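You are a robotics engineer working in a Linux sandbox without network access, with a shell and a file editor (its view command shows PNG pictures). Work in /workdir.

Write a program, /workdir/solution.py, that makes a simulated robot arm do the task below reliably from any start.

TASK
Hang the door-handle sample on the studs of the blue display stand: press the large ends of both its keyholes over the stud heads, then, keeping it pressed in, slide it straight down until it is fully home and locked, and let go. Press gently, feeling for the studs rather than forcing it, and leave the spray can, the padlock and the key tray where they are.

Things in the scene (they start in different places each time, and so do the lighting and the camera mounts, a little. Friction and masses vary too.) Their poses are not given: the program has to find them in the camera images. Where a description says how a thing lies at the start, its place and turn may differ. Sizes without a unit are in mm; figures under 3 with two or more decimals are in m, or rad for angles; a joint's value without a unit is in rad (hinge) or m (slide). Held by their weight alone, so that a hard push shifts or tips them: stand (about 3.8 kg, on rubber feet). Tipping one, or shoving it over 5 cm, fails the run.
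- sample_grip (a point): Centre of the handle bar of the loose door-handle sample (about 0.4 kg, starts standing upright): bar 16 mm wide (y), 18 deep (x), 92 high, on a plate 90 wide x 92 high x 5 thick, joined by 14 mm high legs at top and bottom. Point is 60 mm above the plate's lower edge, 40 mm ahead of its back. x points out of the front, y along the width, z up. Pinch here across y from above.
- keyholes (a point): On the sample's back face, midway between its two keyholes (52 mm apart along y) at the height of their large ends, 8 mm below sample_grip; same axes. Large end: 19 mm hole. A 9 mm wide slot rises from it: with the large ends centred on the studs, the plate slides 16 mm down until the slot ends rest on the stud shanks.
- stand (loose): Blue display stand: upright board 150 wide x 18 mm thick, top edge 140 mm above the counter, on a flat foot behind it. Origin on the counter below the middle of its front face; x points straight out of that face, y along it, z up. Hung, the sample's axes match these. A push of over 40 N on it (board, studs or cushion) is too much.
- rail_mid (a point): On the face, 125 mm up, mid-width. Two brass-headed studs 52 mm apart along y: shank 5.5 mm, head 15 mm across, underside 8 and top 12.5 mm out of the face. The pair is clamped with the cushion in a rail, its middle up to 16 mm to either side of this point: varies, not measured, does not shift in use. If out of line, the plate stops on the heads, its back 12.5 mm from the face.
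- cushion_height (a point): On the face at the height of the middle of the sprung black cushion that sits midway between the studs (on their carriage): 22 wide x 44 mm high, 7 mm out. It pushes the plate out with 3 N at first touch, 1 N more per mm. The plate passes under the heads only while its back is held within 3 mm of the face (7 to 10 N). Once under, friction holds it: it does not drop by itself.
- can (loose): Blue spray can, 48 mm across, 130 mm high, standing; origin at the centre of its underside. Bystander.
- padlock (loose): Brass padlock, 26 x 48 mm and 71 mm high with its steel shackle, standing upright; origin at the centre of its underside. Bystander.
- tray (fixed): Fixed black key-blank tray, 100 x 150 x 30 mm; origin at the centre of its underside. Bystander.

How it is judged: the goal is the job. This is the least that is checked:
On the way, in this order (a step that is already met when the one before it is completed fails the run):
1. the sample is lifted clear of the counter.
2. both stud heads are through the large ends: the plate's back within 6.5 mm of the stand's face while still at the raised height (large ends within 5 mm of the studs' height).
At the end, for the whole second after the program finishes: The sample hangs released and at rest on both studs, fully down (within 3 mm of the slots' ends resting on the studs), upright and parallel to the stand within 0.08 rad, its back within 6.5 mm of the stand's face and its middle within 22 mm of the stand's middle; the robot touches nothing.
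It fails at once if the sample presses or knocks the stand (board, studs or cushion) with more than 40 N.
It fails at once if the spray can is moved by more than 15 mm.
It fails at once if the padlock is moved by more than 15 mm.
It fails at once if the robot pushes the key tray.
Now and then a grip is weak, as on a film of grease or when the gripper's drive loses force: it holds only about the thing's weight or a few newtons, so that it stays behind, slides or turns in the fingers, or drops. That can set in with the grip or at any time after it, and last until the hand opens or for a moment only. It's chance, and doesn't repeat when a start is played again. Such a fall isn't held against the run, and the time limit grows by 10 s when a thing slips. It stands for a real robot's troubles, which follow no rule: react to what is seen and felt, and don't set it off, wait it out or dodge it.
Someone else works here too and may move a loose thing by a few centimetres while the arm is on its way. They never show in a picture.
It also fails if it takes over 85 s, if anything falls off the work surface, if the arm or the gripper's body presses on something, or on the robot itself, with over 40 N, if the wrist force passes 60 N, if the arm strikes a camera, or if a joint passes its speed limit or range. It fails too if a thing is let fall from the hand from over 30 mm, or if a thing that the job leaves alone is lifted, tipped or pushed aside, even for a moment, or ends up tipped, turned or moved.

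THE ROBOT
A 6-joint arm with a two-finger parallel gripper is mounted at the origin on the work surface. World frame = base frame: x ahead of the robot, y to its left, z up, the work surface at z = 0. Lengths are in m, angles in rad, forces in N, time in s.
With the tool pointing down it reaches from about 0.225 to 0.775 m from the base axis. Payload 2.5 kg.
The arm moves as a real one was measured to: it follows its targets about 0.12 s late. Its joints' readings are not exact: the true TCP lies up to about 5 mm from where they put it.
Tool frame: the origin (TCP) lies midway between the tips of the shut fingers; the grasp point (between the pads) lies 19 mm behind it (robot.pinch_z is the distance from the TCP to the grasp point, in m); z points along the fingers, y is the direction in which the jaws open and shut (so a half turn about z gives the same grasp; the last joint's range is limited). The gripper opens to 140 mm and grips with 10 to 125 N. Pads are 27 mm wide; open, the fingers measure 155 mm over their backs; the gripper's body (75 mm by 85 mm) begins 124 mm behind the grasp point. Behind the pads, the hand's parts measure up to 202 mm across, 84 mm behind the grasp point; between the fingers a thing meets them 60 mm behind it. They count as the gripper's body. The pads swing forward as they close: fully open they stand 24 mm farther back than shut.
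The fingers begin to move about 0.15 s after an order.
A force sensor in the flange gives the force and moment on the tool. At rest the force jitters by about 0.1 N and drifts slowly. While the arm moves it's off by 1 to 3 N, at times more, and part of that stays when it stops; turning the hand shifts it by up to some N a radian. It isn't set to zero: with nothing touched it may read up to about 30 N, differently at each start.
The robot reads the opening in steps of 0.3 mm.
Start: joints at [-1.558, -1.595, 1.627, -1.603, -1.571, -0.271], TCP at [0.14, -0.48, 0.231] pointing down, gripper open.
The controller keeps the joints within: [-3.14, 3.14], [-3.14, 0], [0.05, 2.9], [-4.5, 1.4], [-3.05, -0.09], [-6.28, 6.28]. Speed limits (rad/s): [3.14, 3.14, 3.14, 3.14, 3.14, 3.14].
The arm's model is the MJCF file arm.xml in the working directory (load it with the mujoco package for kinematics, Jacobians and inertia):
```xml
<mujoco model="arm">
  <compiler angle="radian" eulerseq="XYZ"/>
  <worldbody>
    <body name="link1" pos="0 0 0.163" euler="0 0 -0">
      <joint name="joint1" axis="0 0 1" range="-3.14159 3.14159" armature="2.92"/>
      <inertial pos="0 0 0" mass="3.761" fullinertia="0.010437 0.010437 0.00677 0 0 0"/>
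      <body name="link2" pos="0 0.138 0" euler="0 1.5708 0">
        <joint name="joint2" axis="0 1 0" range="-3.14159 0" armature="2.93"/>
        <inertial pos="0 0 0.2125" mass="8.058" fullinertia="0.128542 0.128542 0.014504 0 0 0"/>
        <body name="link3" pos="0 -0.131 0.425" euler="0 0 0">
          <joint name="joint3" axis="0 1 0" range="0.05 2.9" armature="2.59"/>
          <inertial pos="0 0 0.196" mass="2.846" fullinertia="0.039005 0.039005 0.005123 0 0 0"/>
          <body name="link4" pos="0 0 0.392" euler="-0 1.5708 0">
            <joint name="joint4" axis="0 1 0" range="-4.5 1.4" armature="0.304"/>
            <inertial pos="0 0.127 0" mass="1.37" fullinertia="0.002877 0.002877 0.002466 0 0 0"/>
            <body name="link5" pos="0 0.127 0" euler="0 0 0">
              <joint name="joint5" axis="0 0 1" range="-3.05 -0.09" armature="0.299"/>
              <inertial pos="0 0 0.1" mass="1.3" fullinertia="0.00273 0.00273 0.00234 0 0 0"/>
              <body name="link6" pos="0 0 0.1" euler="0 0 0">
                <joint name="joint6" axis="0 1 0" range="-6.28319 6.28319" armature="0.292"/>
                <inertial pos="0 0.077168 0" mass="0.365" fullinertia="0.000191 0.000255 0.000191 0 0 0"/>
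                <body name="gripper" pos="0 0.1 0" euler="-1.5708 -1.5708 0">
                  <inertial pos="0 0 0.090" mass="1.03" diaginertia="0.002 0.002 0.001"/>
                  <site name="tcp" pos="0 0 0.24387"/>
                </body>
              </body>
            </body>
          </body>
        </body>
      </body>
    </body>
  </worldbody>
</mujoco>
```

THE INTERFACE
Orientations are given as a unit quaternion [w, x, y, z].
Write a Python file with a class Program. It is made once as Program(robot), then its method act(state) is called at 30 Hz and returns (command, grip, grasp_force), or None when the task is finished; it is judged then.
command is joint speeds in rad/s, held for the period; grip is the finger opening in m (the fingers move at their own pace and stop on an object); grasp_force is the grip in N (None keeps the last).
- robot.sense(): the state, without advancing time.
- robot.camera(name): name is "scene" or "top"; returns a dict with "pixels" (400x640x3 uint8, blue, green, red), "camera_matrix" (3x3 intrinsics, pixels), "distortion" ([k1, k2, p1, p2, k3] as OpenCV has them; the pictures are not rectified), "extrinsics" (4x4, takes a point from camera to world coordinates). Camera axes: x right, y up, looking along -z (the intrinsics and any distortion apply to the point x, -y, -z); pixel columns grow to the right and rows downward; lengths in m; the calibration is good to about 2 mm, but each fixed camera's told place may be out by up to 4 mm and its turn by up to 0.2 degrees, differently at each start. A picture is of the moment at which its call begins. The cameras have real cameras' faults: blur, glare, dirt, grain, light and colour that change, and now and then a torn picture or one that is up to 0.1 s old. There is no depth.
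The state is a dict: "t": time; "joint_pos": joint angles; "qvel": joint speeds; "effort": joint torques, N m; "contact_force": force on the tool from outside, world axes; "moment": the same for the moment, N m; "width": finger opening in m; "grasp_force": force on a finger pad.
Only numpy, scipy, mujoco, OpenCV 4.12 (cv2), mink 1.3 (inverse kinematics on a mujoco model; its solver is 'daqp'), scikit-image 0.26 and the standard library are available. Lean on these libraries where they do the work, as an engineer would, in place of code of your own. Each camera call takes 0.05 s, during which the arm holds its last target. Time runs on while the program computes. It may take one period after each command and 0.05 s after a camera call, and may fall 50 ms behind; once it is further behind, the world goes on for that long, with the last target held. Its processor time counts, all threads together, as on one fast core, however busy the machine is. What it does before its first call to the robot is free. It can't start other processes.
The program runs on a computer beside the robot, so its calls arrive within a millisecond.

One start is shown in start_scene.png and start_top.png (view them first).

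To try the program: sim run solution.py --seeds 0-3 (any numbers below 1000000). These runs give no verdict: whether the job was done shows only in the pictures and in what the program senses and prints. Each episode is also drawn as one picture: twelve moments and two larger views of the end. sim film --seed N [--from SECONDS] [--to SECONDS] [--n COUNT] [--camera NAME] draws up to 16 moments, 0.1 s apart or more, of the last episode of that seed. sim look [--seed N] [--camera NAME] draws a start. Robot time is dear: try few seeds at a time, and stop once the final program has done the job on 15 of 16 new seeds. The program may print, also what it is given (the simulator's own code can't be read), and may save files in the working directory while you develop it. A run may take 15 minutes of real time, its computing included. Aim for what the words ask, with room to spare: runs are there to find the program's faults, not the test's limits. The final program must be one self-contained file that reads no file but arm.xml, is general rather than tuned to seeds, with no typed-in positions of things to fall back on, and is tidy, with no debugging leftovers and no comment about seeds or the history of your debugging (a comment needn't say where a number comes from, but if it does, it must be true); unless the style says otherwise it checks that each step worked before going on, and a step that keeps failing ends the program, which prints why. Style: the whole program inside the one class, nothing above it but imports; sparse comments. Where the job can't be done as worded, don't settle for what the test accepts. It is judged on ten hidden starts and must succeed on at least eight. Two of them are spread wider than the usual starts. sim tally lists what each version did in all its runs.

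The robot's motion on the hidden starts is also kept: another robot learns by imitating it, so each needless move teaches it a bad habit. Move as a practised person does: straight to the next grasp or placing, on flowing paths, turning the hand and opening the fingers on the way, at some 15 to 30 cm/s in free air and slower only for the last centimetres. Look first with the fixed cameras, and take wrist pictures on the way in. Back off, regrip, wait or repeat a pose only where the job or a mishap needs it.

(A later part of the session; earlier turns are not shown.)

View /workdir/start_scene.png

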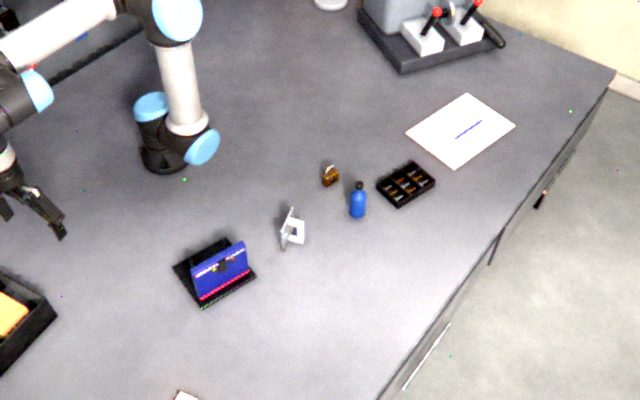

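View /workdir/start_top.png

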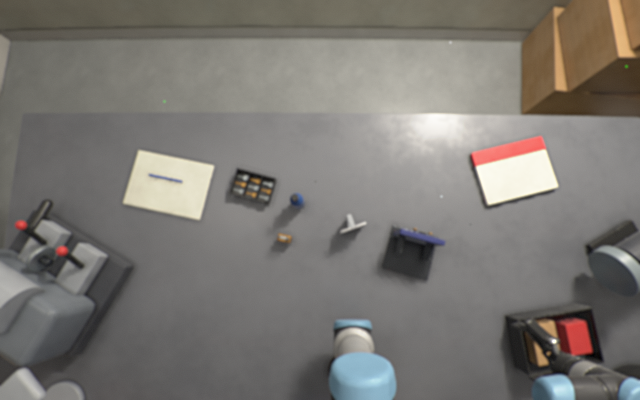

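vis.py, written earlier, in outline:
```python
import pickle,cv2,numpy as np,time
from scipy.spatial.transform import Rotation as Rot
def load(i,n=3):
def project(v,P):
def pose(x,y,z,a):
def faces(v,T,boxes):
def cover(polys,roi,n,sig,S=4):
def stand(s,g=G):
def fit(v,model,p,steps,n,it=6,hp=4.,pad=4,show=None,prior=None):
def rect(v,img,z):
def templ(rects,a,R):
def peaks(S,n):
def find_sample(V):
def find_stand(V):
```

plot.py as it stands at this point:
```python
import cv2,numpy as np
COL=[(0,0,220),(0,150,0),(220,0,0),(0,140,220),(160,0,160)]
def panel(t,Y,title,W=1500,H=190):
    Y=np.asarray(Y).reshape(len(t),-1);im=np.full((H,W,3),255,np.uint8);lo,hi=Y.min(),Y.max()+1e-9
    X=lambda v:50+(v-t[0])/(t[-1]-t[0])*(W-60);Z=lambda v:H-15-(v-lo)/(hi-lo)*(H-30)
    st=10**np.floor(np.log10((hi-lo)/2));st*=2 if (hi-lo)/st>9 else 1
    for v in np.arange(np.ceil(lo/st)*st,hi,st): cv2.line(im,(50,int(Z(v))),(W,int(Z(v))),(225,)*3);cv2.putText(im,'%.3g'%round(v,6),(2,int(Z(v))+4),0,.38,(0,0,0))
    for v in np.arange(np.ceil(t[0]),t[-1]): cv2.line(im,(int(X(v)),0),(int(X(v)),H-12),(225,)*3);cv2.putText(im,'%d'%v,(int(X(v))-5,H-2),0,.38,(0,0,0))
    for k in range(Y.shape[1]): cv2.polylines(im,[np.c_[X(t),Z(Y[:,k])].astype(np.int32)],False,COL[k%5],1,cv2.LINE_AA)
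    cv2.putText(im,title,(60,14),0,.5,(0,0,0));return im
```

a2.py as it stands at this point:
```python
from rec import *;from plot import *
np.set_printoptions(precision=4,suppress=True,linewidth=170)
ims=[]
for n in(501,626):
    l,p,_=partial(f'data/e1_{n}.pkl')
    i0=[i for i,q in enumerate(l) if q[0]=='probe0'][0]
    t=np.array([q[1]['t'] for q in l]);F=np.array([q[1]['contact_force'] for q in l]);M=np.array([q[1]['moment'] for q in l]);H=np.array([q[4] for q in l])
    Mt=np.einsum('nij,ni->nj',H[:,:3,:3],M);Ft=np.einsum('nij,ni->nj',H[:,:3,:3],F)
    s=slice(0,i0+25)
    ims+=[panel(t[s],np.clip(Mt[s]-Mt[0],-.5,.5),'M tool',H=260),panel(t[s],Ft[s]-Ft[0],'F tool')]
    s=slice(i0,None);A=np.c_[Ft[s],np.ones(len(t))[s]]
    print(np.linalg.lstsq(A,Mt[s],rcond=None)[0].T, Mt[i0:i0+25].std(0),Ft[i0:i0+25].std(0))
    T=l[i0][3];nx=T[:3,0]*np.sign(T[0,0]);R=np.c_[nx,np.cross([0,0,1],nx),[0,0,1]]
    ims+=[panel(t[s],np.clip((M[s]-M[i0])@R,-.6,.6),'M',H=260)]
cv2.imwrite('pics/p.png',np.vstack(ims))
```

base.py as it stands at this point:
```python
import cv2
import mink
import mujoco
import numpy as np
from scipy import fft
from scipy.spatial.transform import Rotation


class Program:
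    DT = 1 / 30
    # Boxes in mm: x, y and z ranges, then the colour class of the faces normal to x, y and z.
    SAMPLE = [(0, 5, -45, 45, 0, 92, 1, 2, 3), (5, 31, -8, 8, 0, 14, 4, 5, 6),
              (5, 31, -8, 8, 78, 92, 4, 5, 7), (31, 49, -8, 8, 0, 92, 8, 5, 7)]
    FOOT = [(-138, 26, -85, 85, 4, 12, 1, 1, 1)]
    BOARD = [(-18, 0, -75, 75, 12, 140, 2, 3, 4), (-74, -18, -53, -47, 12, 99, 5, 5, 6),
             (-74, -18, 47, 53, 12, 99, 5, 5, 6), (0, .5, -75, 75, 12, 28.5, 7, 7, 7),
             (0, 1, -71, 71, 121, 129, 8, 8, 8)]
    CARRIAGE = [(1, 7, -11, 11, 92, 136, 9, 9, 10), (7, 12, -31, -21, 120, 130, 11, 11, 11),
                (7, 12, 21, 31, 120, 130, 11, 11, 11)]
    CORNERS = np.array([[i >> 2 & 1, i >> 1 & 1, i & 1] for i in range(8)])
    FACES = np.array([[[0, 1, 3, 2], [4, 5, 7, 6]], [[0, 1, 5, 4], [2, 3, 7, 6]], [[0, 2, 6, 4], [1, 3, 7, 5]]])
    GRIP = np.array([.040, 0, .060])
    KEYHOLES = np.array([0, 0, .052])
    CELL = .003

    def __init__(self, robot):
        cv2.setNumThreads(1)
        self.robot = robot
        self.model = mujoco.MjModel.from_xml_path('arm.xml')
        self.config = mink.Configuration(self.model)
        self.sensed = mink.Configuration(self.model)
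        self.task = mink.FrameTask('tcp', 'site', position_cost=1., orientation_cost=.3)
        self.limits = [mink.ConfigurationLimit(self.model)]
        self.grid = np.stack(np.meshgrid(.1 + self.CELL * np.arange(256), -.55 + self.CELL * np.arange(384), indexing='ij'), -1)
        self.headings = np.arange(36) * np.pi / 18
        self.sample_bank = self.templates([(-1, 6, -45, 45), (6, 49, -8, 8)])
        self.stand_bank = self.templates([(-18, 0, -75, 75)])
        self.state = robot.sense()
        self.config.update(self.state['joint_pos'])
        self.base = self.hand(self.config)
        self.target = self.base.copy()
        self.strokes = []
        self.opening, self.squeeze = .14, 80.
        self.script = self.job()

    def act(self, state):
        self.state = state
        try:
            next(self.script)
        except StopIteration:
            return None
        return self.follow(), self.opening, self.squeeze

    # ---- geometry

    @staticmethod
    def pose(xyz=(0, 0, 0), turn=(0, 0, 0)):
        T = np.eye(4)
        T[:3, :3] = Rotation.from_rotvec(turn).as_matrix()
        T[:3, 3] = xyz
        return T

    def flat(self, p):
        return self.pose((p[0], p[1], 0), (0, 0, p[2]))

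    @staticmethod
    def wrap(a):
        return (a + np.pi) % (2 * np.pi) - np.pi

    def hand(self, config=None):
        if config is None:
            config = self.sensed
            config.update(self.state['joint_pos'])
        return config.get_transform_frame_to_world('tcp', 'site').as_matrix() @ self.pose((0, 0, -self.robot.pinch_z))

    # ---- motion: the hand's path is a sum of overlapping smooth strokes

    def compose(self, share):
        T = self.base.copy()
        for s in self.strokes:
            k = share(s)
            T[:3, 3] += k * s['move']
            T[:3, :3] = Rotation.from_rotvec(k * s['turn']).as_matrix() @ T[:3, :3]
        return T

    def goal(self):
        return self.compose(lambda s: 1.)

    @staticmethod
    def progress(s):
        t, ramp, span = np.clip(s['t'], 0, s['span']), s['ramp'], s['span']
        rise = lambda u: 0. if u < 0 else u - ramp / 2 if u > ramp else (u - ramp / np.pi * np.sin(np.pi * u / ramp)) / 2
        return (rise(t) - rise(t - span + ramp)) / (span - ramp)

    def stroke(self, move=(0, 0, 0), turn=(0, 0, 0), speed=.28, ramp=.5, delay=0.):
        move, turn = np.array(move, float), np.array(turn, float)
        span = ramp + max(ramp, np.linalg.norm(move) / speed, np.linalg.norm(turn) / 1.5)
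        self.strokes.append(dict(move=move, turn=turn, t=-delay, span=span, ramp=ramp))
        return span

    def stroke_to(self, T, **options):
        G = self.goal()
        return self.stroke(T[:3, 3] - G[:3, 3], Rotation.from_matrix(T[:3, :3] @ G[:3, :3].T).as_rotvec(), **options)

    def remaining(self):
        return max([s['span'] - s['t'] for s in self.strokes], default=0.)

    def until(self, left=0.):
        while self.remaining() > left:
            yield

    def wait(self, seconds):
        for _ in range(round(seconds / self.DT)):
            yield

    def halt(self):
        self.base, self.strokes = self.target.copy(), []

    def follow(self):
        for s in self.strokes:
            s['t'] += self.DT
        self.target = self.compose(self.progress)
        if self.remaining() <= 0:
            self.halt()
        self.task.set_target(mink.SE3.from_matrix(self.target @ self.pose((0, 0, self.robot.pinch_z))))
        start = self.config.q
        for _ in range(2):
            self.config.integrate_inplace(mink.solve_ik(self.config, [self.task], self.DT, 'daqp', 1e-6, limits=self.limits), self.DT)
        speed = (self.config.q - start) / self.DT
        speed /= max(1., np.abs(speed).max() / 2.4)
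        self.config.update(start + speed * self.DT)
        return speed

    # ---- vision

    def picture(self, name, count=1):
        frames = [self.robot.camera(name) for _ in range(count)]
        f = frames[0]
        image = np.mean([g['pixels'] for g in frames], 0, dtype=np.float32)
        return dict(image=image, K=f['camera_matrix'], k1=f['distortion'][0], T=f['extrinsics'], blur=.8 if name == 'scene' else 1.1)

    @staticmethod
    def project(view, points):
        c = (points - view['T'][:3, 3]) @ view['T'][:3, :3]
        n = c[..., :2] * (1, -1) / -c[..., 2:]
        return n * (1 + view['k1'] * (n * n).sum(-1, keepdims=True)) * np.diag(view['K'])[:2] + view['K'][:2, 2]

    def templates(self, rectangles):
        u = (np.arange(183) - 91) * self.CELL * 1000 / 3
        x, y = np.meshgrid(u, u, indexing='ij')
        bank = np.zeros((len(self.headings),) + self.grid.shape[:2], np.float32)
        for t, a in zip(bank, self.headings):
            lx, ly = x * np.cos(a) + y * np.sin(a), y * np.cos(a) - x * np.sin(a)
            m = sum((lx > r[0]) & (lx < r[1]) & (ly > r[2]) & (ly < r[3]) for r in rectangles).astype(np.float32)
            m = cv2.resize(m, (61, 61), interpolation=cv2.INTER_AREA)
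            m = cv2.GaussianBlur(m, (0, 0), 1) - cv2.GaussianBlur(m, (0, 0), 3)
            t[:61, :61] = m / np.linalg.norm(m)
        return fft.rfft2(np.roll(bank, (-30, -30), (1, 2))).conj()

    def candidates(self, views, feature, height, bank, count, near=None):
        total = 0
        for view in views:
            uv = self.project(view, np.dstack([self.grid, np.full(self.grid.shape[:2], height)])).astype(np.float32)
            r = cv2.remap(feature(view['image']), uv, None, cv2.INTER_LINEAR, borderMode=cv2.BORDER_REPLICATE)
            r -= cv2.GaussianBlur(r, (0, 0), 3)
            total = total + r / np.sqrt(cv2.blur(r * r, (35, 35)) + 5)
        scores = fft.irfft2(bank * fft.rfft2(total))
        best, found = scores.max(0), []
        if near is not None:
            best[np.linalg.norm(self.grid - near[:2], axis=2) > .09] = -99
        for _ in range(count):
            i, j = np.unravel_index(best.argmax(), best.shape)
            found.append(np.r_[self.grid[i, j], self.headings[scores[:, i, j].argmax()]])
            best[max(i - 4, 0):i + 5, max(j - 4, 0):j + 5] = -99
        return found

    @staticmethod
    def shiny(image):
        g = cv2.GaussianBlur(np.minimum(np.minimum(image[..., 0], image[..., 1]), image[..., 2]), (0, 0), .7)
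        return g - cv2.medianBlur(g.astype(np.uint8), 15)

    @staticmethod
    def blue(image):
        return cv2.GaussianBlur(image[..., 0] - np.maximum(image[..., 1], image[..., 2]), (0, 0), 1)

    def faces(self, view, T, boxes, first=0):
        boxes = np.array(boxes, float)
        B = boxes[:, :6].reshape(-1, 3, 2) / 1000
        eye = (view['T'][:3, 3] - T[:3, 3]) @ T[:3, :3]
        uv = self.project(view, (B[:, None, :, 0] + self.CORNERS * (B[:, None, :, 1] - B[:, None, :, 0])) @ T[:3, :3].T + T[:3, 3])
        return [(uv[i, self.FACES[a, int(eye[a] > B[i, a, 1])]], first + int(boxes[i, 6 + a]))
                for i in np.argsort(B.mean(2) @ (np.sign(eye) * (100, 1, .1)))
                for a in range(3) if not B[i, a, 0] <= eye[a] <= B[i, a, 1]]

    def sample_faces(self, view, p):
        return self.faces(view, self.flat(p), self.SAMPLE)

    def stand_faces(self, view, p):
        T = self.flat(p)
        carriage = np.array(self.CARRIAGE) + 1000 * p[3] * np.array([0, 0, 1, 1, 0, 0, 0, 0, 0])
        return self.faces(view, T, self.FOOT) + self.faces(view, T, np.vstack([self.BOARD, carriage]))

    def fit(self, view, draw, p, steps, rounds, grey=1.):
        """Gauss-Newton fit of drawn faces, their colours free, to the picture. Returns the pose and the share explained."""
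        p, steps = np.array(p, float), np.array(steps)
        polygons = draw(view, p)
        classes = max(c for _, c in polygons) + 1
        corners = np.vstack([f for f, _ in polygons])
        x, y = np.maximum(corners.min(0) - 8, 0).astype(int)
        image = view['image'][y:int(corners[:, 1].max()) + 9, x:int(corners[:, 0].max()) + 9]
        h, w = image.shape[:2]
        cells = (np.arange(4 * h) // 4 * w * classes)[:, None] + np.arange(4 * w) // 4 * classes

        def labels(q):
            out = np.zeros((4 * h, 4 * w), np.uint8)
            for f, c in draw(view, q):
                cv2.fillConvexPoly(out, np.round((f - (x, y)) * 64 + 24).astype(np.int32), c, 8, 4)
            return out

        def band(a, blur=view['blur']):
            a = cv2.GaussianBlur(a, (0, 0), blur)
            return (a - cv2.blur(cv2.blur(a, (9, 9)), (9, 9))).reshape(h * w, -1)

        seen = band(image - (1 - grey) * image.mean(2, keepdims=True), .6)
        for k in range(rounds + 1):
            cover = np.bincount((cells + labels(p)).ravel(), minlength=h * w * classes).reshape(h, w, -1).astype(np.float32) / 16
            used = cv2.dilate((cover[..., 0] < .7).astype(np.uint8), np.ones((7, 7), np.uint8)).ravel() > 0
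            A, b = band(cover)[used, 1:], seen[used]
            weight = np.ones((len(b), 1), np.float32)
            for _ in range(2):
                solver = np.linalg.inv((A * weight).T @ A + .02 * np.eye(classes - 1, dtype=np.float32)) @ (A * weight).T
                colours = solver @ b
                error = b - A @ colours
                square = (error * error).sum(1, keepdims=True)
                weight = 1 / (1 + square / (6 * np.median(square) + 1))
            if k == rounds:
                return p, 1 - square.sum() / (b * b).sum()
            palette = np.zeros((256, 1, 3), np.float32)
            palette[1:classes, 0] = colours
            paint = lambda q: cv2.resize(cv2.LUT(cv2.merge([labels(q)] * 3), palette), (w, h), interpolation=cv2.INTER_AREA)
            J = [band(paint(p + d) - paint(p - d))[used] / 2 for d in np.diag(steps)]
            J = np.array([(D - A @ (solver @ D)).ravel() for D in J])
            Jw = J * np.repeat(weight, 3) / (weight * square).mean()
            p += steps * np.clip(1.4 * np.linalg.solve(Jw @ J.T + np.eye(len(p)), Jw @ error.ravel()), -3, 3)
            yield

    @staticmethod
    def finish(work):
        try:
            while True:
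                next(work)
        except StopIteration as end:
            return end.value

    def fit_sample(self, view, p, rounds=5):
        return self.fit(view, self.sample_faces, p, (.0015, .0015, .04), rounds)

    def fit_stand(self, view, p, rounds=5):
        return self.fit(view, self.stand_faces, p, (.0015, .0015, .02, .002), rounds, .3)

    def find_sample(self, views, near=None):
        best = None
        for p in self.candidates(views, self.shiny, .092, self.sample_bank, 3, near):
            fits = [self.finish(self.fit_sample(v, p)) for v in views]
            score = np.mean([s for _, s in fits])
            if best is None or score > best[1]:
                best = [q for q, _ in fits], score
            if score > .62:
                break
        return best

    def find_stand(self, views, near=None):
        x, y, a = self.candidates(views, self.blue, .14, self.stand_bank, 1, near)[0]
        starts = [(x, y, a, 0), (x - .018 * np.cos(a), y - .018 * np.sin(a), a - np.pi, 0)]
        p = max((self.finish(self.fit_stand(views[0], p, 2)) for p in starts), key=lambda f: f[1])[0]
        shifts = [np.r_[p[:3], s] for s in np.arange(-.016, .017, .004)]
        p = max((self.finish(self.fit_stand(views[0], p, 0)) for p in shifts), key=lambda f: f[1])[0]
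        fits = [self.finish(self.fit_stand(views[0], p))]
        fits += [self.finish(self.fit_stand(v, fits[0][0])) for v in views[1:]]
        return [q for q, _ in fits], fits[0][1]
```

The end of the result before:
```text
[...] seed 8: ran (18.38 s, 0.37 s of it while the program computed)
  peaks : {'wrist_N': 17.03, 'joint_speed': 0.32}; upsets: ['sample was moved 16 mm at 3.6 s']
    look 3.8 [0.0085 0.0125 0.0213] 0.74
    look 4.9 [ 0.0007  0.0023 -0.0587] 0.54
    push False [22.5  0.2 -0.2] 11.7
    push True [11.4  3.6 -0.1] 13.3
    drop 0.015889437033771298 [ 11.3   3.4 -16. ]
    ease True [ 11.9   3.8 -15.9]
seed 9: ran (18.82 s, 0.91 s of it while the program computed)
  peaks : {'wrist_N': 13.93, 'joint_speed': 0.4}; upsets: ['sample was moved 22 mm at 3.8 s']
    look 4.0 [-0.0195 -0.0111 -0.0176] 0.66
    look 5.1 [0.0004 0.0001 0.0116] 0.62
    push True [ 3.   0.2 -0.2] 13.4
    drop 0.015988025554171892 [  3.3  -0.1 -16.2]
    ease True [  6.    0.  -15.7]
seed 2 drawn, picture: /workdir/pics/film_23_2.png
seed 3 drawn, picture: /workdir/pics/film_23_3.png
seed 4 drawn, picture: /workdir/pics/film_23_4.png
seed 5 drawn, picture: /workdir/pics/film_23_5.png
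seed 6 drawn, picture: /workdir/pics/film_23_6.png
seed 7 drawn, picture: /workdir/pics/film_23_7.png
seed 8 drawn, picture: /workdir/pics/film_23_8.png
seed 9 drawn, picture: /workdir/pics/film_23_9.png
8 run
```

```bash
cd /workdir; cat > a3.py <<'E'
import pickle,cv2,numpy as np
from base import Program
from vis import sheet
P=Program.__new__(Program)
def hull(w):
    w=w*500
    b=[]
    for k in(-1,1):
        b+=[(-15,15,*sorted((k*w,k*(w+12))),-45,20,0,0,0),(-20,20,*sorted((k*(w-2),k*(w+32))),-75,-45,0,0,0),(-20,20,*sorted((k*5,k*(w*.5+62))),-130,-75,0,0,0)]
    return b+[(-42,42,-45,45,-330,-115,0,0,0)]
ims=[]
for n in(3,4,5,6,7,8,9):
    l,p,N=pickle.load(open(f'data/run{n}.pkl','rb'))
    sc=[q for q in p if q[0]=='scene']
    pre=[q for q in sc if q[1]=='pre'][0];cl=[q for q in sc if q[1]=='close'][0]
    for q in(cl,pre,sc[-1]):
        v=q[3];H=q[4];c=P.project(v,(cl if q is cl else pre)[4][:3,3]).astype(int);x,y=c[0]-45,c[1]-50
        z=cv2.resize((255*(v['image'][y:y+90,x:x+90]/255)**.7).astype(np.uint8),None,fx=4,fy=4,interpolation=cv2.INTER_CUBIC)
        if q is not sc[-1]:
          for f,_ in P.faces(v,H,hull(q[2]['width'])): cv2.polylines(z,[((f-(x,y)+.5)*4).astype(np.int32)],True,(0,255,0))
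          for f,_ in P.faces(v,H@N['held'],P.SAMPLE): cv2.polylines(z,[((f-(x,y)+.5)*4).astype(np.int32)],True,(0,255,255))
        ims.append(z)
sheet(ims,'pics/f.png',6,320)
E
python3 a3.py
```

View /workdir/pics/f.png

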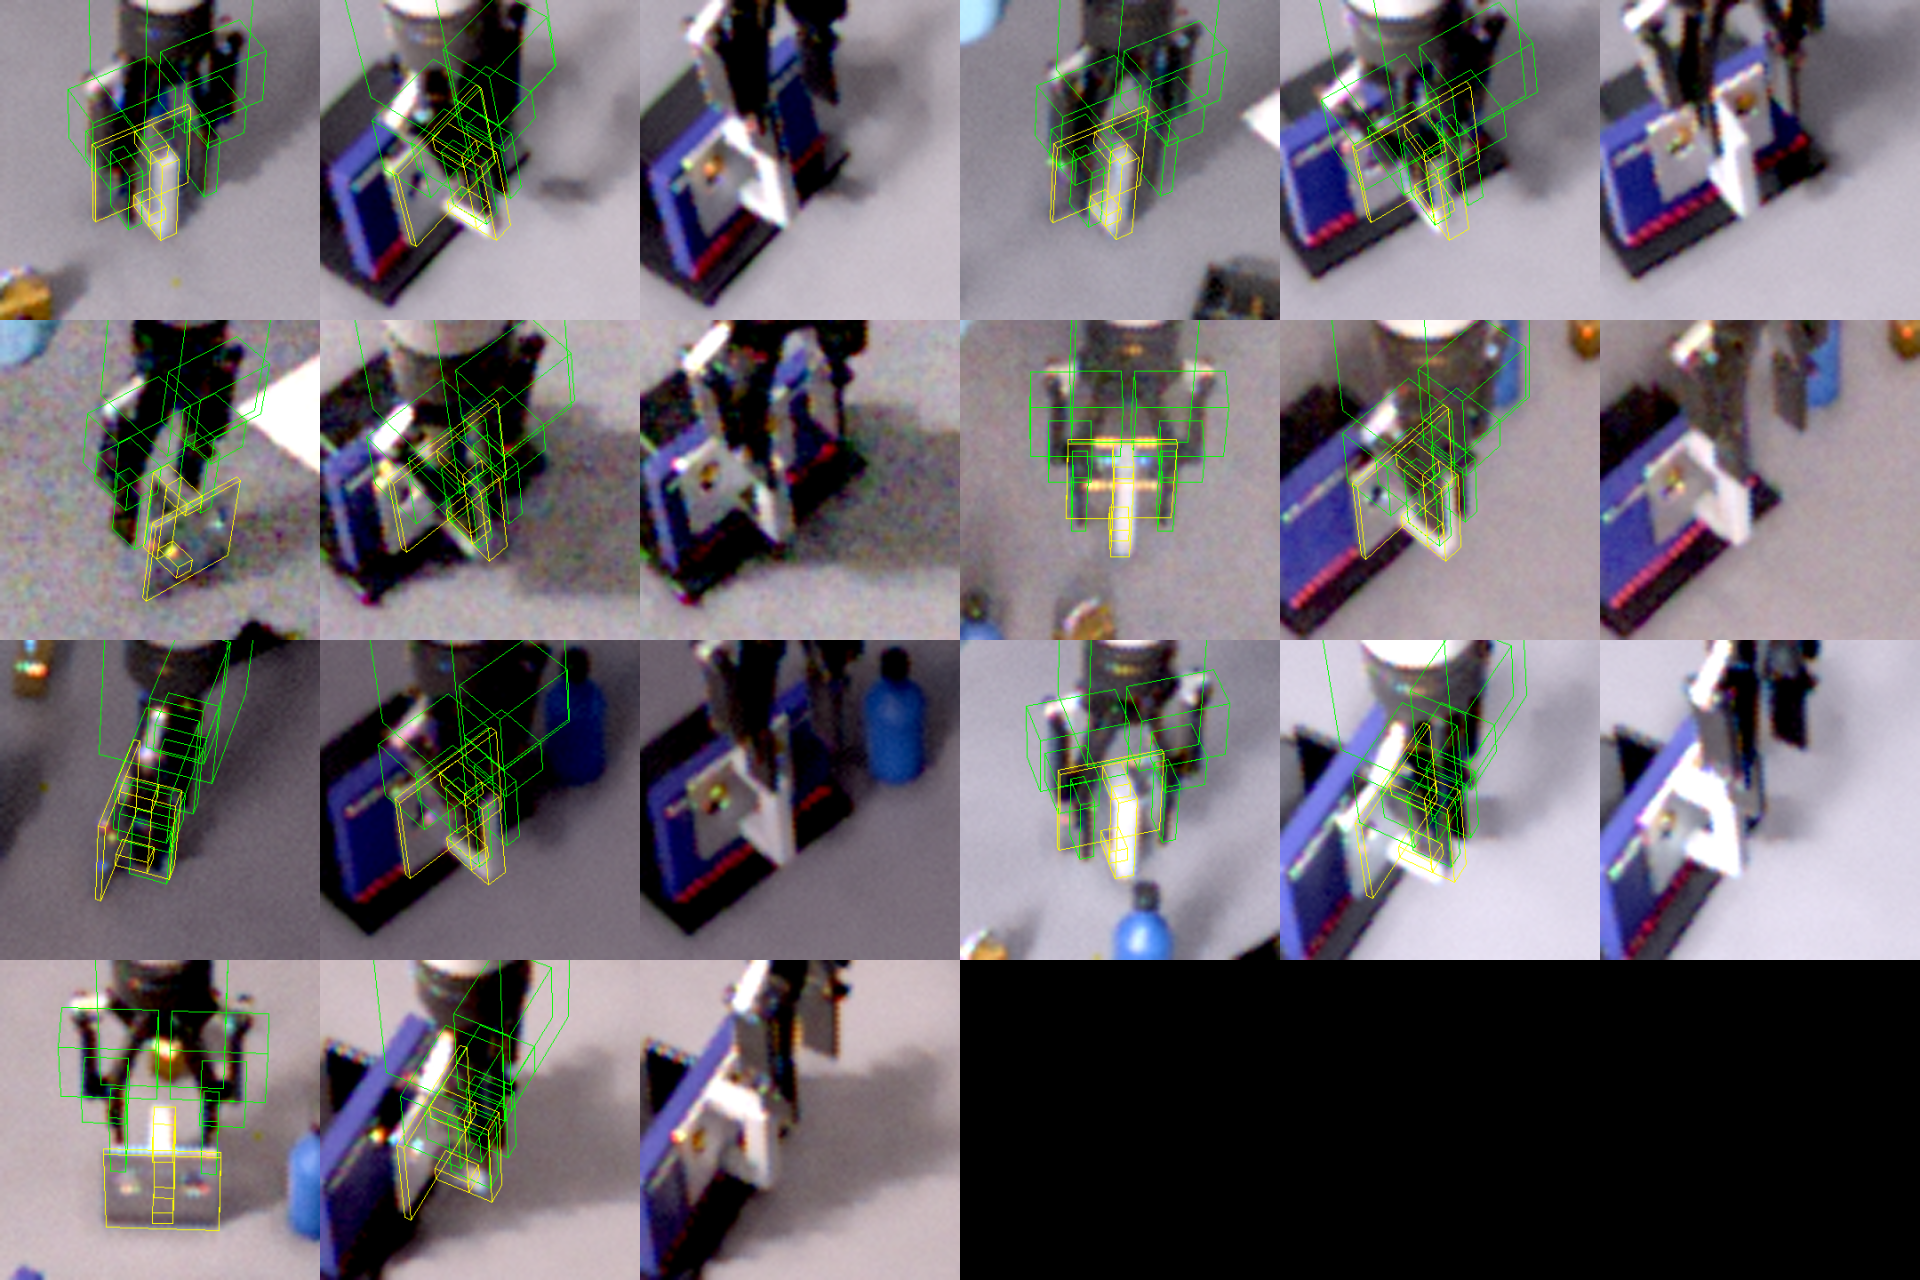

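```bash
cd /workdir; cat > tr.py <<'E'
import pickle,sys;from plot import *
ims=[]
for n in sys.argv[1:]:
    l,p,N=pickle.load(open(f'data/run{n}.pkl','rb'))
    l=[q for q in l if q[5] is not None]
    t=np.array([q[1]['t'] for q in l]);P=[];F=[]
    for tag,st,T,H,B,tare,held in l:
        f,m=(np.r_[st['contact_force'],st['moment']]-tare).reshape(2,3)@B[:3,:3]
        F.append([(.04*f[2]-m[1])/.333,m[0]/.333,f[2],m[2]*10]);P.append(((H@held)[:3]@[0,0,.052,1]-B[:3,3])@B[:3,:3]*1000)
    ims+=[panel(t,np.clip(P,-25,40),f'{n} pos',H=170),panel(t,F,'F, Mz*10',H=220)]
cv2.imwrite('pics/p.png',np.vstack(ims))
E
python3 tr.py 3 5 8 4
python3 - <<'E'
s=open('base.py').read()
s=s.replace('''        def band(a, blur=view['blur']):
            a = cv2.GaussianBlur(a, (0, 0), blur)
            return (a - cv2.blur(cv2.blur(a, (9, 9)), (9, 9))).reshape(h * w, -1)
''','''        clear = np.ones((h, w, 1), np.float32)
        for f, _ in view['hidden']:
            cv2.fillConvexPoly(clear, np.round((f - (x, y)) * 16).astype(np.int32), 0, 8, 4)
        clear = cv2.erode(clear, np.ones((2, 2)))[..., None]
        wide = lambda a: cv2.blur(cv2.blur(a, (9, 9)), (9, 9))
        share = wide(clear)[..., None] + 1e-3

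        def band(a, blur=view['blur']):
            a = cv2.GaussianBlur(a, (0, 0), blur)
            return (a - wide(a * clear) / share).reshape(h * w, -1)
''')
s=s.replace('''np.ones((7, 7), np.uint8)).ravel() > 0
''','''np.ones((7, 7), np.uint8)).ravel() * clear.ravel() > 0
            if used.sum() < 60:
                return p, 0.
''')
s=s.replace("blur=.8 if name == 'scene' else 1.1)","blur=.8 if name == 'scene' else 1.1, hidden=[])")
open('base.py','w').write(s)
E
cat > a4.py <<'E'
import pickle,cv2,numpy as np,time,sys
from base import Program
from vis import sheet
np.set_printoptions(precision=1,suppress=True,linewidth=170)
P=Program.__new__(Program)
def hull(w):
    w=w*500
    b=[]
    for k in(-1,1):
        b+=[(-15,15,*sorted((k*w,k*(w+10))),-45,20,0,0,0),(-18,18,*sorted((k*(w-2),k*(w+28))),-75,-45,0,0,0),(-20,20,*sorted((k*5,k*(w*.5+62))),-130,-75,0,0,0)]
    return b+[(-42,42,-45,45,-330,-115,0,0,0)]
ims=[]
for n in(3,4,5,6,7,8,9):
    l,p,N=pickle.load(open(f'data/run{n}.pkl','rb'))
    q=[q for q in p if q[0]=='scene' and q[1]=='pre'][0];v=q[3];v['image']=v['image'].astype(np.float32);H=q[4]
    S=H@N['held'];st=N['stand'][0];B=N['B']
    v['hidden']=P.faces(v,H,hull(q[2]['width']))+P.faces(v,S,[(-6,55,-51,51,-5,97,0,0,0)])
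    st2,sc=P.finish(P.fit(v,lambda v,p:P.stand_faces(v,np.r_[p,st[3]]),st[:3],(.0015,.0015,.02),3,.3))
    print(n,'stand',(st2-st[:3])*1000,round(sc,2))
    Bs=P.flat(st)@P.pose((0,st[3],.125));off=(B[:3,3]-Bs[:3,3])@B[:3,:3]*1000
    truth=off[:2]+(N['final'][:2]*1000-[3,0])
    def T(p): 
        p=np.r_[p,0,0][:4];return S@P.pose(P.GRIP+[p[0],p[1],p[2]],(0,p[3],0))@P.pose(-P.GRIP)
    back=P.stand_faces(v,st)
    draw=lambda v,p:back+P.faces(v,T(p),P.SAMPLE,11)
    pp=np.zeros(2);t=time.time()
    for r in range(2):
        v['hidden']=P.faces(v,P.pose(S[:3,:3]@np.r_[pp,0])@H,hull(q[2]['width']))
        pp,sc=P.finish(P.fit(v,draw,pp,(.002,.002),4))
    t=time.time()-t
    p4,sc4=P.finish(P.fit(v,draw,np.r_[pp,0,0],(.002,.002,.002,.04),5))
    print('    truth',-truth,'fit',pp*1000,'err',pp*1000+truth,round(sc,2),round(t,2),'| 4dof',p4*1000,round(sc4,2))
    c=P.project(v,H[:3,3]).astype(int);x,y=c[0]-45,c[1]-45
    z=cv2.resize((255*(v['image'][y:y+75,x:x+75]/255)**.7).astype(np.uint8),None,fx=6,fy=6,interpolation=cv2.INTER_CUBIC)
    for f,_ in P.faces(v,T(pp),P.SAMPLE): cv2.polylines(z,[((f-(x,y)+.5)*6).astype(np.int32)],True,(0,255,255))
    ims.append(z)
sheet(ims,'pics/f.png',4,450)
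E
OMP_NUM_THREADS=1 python3 a4.py
```

View /workdir/pics/p.png

View /workdir/pics/f.png

```text
3 stand [-0.3  0.6  7.8] 0.84
    truth [-3.3 -1.9] fit [-4.  -1.6] err [-0.7  0.3] 0.85 0.14 | 4dof [ -7.3  -0.   -2.2 -28.5] 0.85
4 stand [-0.3  0.4  5.5] 0.8
    truth [-7.3 -1.6] fit [-7.4 -3.3] err [-0.1 -1.6] 0.83 0.12 | 4dof [-15.9  -2.1  -2.9 -86.3] 0.83
5 stand [ 0.3  0.5 -6.1] 0.49
    truth [-4.8 -6.4] fit [-5.9 -7.3] err [-1.1 -0.9] 0.64 0.13 | 4dof [-4.1 -8.4  4.4 -4.8] 0.64
6 stand [-0.2  0.2  0.7] 0.8
    truth [-2.8  1.5] fit [-2.9 -0.1] err [-0.1 -1.6] 0.83 0.13 | 4dof [ -5.5  -0.8   2.6 -50.7] 0.83
7 stand [-0.5  0.5 11.5] 0.83
    truth [-2.9  2. ] fit [-3.4  1.3] err [-0.5 -0.7] 0.85 0.13 | 4dof [-3.5  1.4  0.5 -9.1] 0.84
8 stand [-0.4  0.3  4.3] 0.79
    truth [-5.  -3.6] fit [-6.9 -6.1] err [-1.9 -2.5] 0.81 0.15 | 4dof [-8.9 -3.6 -5.  -0.8] 0.81
9 stand [-0.1  0.4 -1. ] 0.64
    truth [-6.   3.3] fit [-5.9  3.2] err [ 0.2 -0. ] 0.71 0.15 | 4dof [-4.3  0.8  5.  -2.6] 0.71
```

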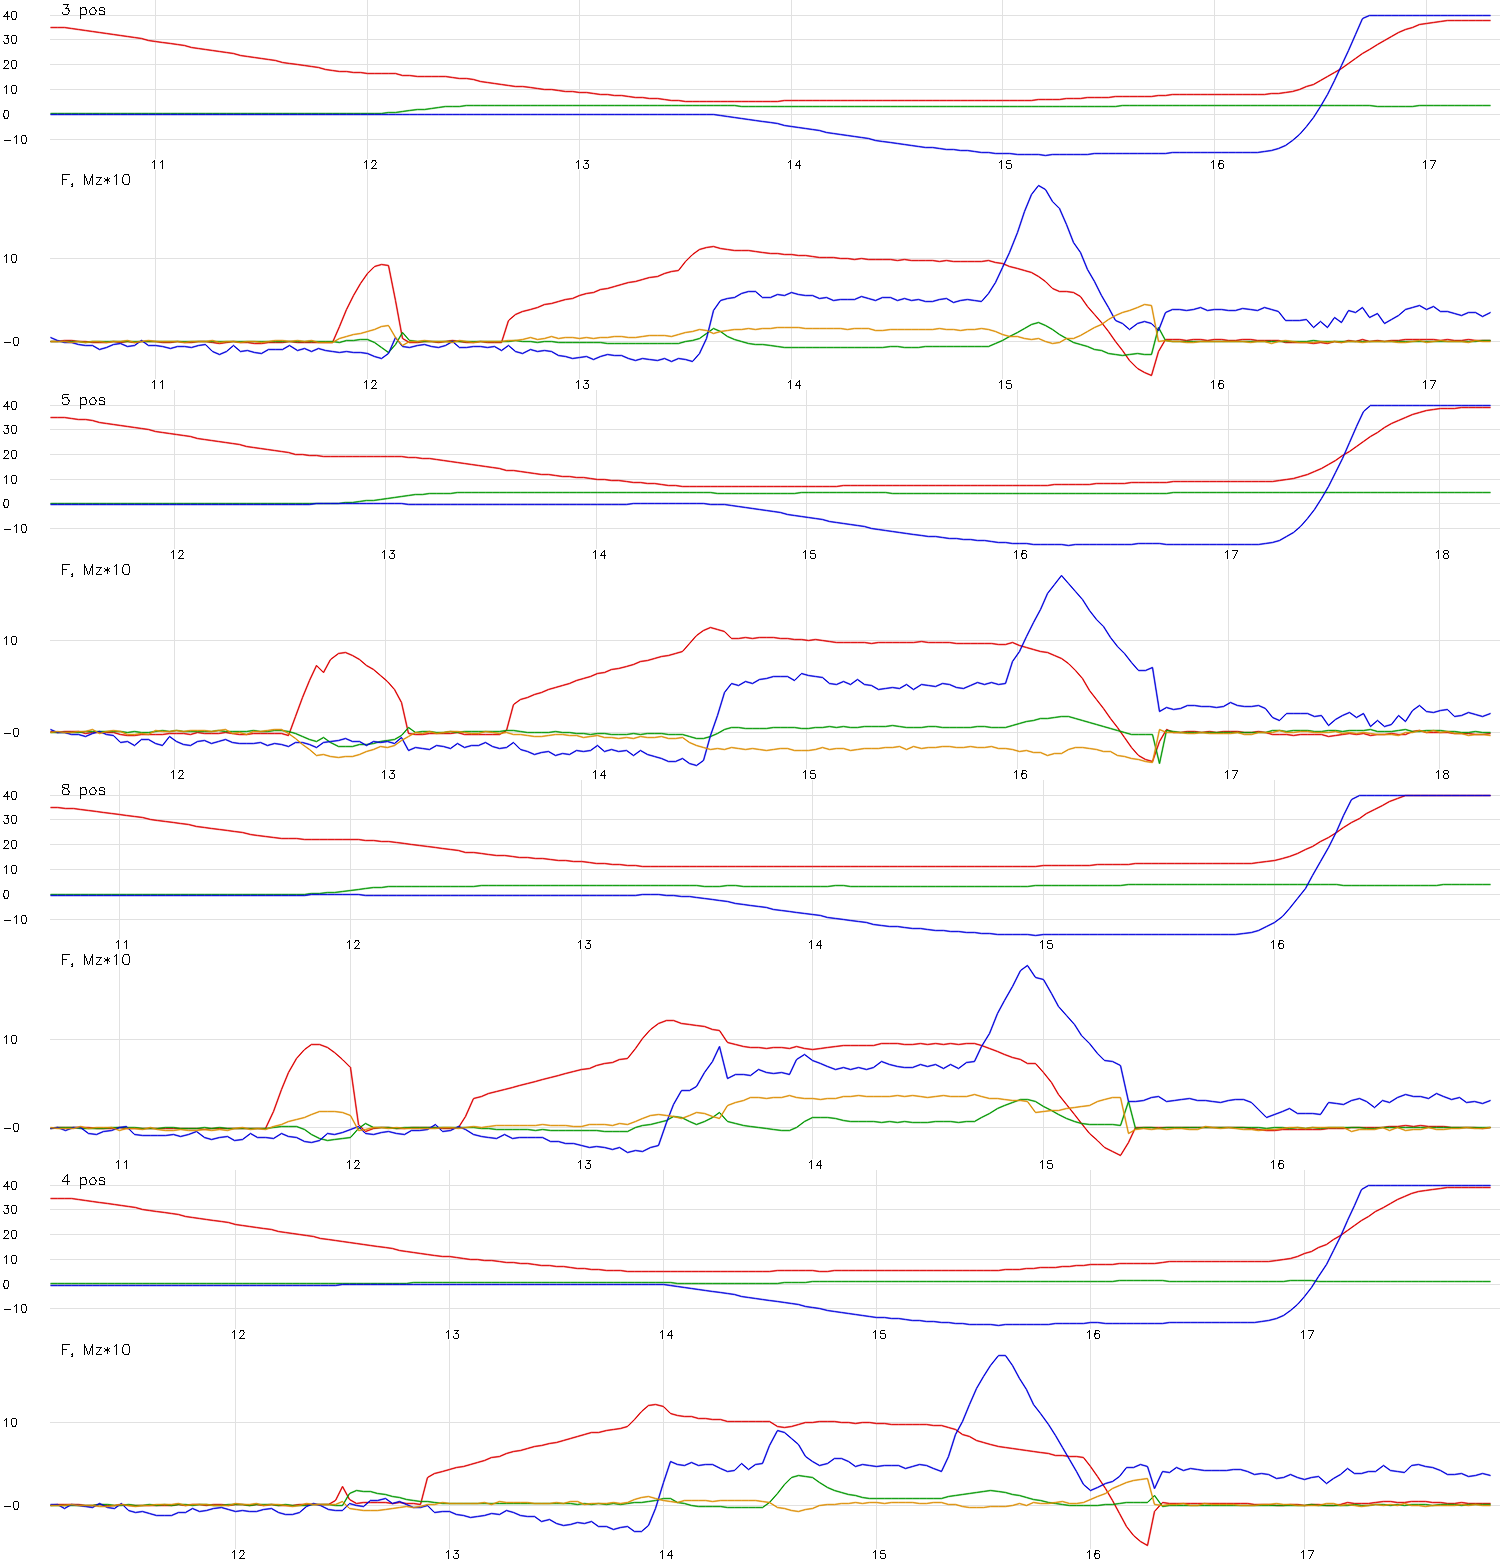

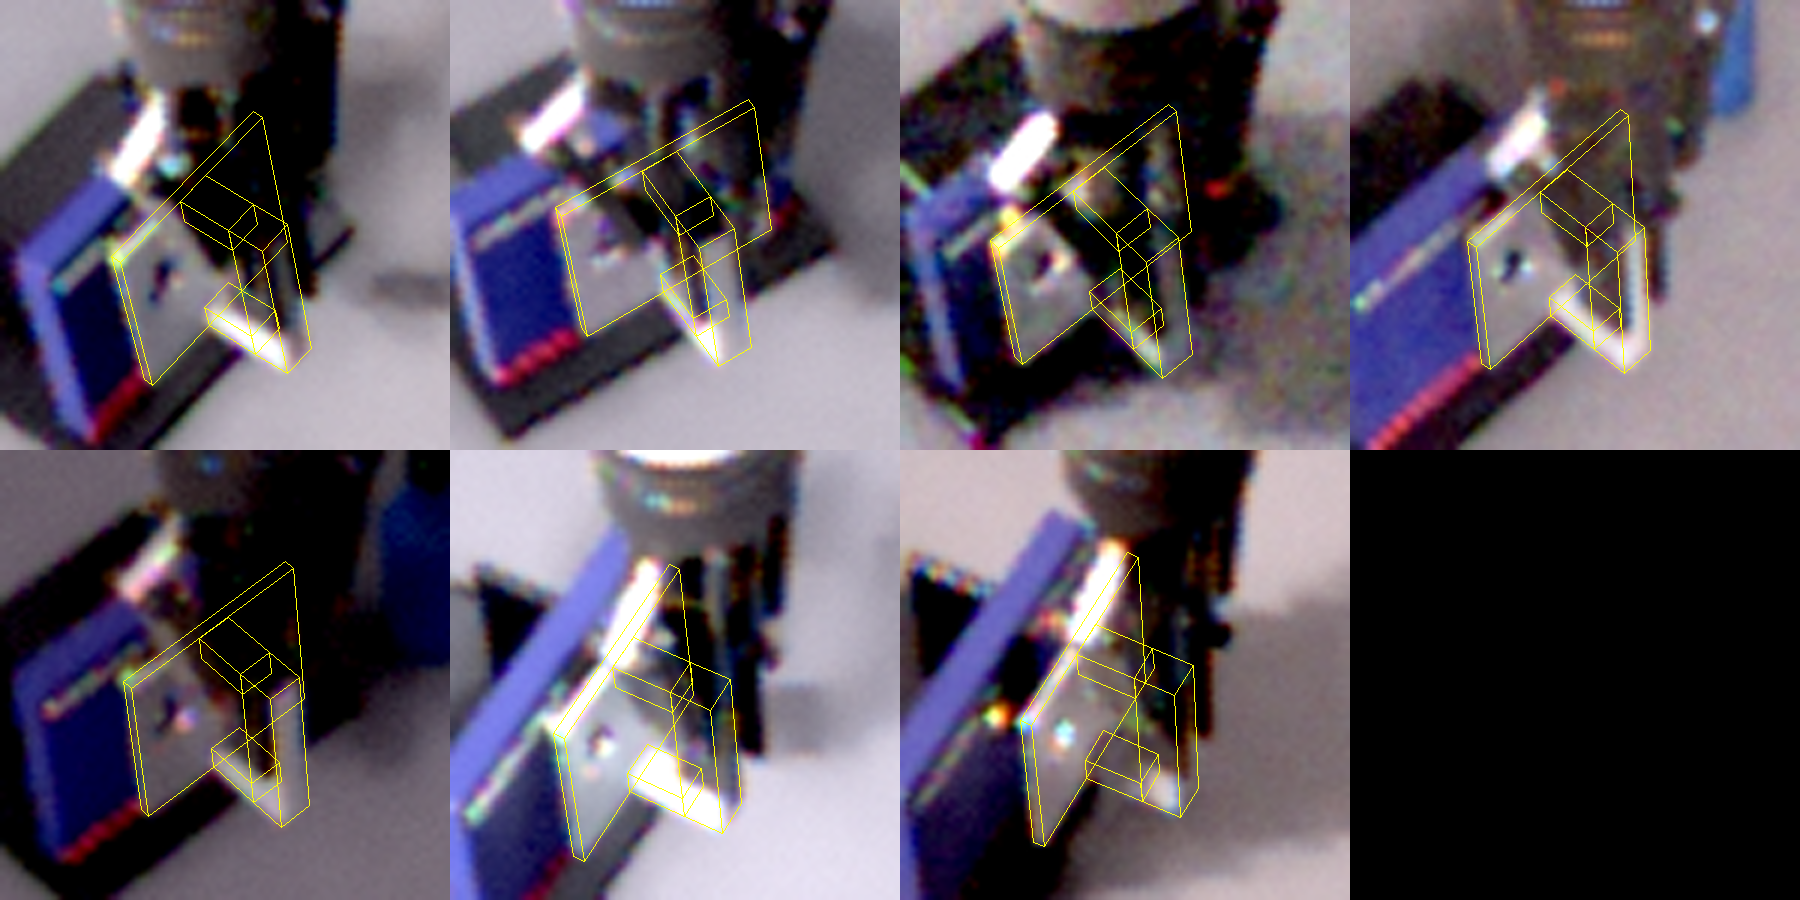

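```bash
cd /workdir; cat > drop.py <<'E'
import mujoco,numpy as np,collections
X='''<mujoco><option timestep=".002" cone="elliptic" impratio="10" integrator="implicitfast"/><default><geom solref="%f 1" friction="%f"/></default><worldbody><geom type="plane" size="2 2 .1"/>
<body name="s"><freejoint/><geom type="box" size=".0025 .045 .046" pos=".0025 0 .046" density="5000"/><geom type="box" size=".009 .008 .046" pos=".04 0 .046" density="5000"/>
<geom type="box" size=".013 .008 .007" pos=".018 0 .007" density="5000"/><geom type="box" size=".013 .008 .007" pos=".018 0 .085" density="5000"/></body>
<body pos=".04 0 .06" gravcomp="1"><joint type="slide" axis="1 0 0"/><joint type="slide" axis="0 1 0"/><joint type="slide" axis="0 0 1"/><inertial pos="0 0 0" mass="1000" diaginertia="1 1 1"/>
<body gravcomp="1"><joint name="a" type="slide" axis="0 -1 0" damping="60"/><geom priority="1" friction="1" type="box" size=".0135 .004 .03" pos="0 .012 .011" mass=".2"/></body>
<body gravcomp="1"><joint name="b" type="slide" axis="0 1 0" damping="60"/><geom priority="1" friction="1" type="box" size=".0135 .004 .03" pos="0 -.012 .011" mass=".2"/></body></body>
</worldbody><equality><joint joint1="a" joint2="b" solref=".004 1"/></equality></mujoco>'''
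rng=np.random.default_rng(0)
for name,h in(('from grip',0),('low',.085),('high',.16)):
  C=collections.Counter()
  for k in range(60):
    m=mujoco.MjModel.from_xml_string(X%(rng.choice([.005,.01]),rng.uniform(.4,.9)));d=mujoco.MjData(m)
    d.qpos[2]=h;d.qpos[9]=h;a=rng.uniform(0,6.28);v=np.r_[np.cos(a),np.sin(a),0]*rng.uniform(0,.28)*(h>0);d.qvel[:3]=v
    cap=rng.uniform(.6,1.6)*3.9;dur=rng.choice([.3,9,9])
    for i in range(1500):
        t=i*.002;d.qvel[6:9]=v if h else [0,0,min(t*.5,.2)*(t<1)]
        d.qfrc_applied[9:11]=60 if (t<.1 and h) or t>.1+dur else 60;mu=1 if (t<.1 and h) or t>.1+dur else cap/120
        m.geom_friction[5:7,0]=mu;mujoco.mj_step(m,d)
    R=d.xmat[1].reshape(3,3);up=R[2];z=d.xipos[1,2]
    C['held %d'%(20*round(np.degrees(np.arccos(np.clip(up[2],-1,1)))/20)) if z>.05 else 'upright' if up[2]>.9 else 'upside' if up[2]<-.9 else 'back' if up[0]>.9 else 'front' if up[0]<-.95 else 'side']+=1
  print(name,dict(C))
E
python3 drop.py
```

```text
from grip {'held 0': 28, 'held 40': 2, 'held 20': 11, 'back': 12, 'upright': 7}
low {'held 20': 11, 'back': 22, 'held 0': 23, 'held 40': 4}
high {'held 0': 27, 'back': 23, 'held 20': 5, 'held 40': 5}
```

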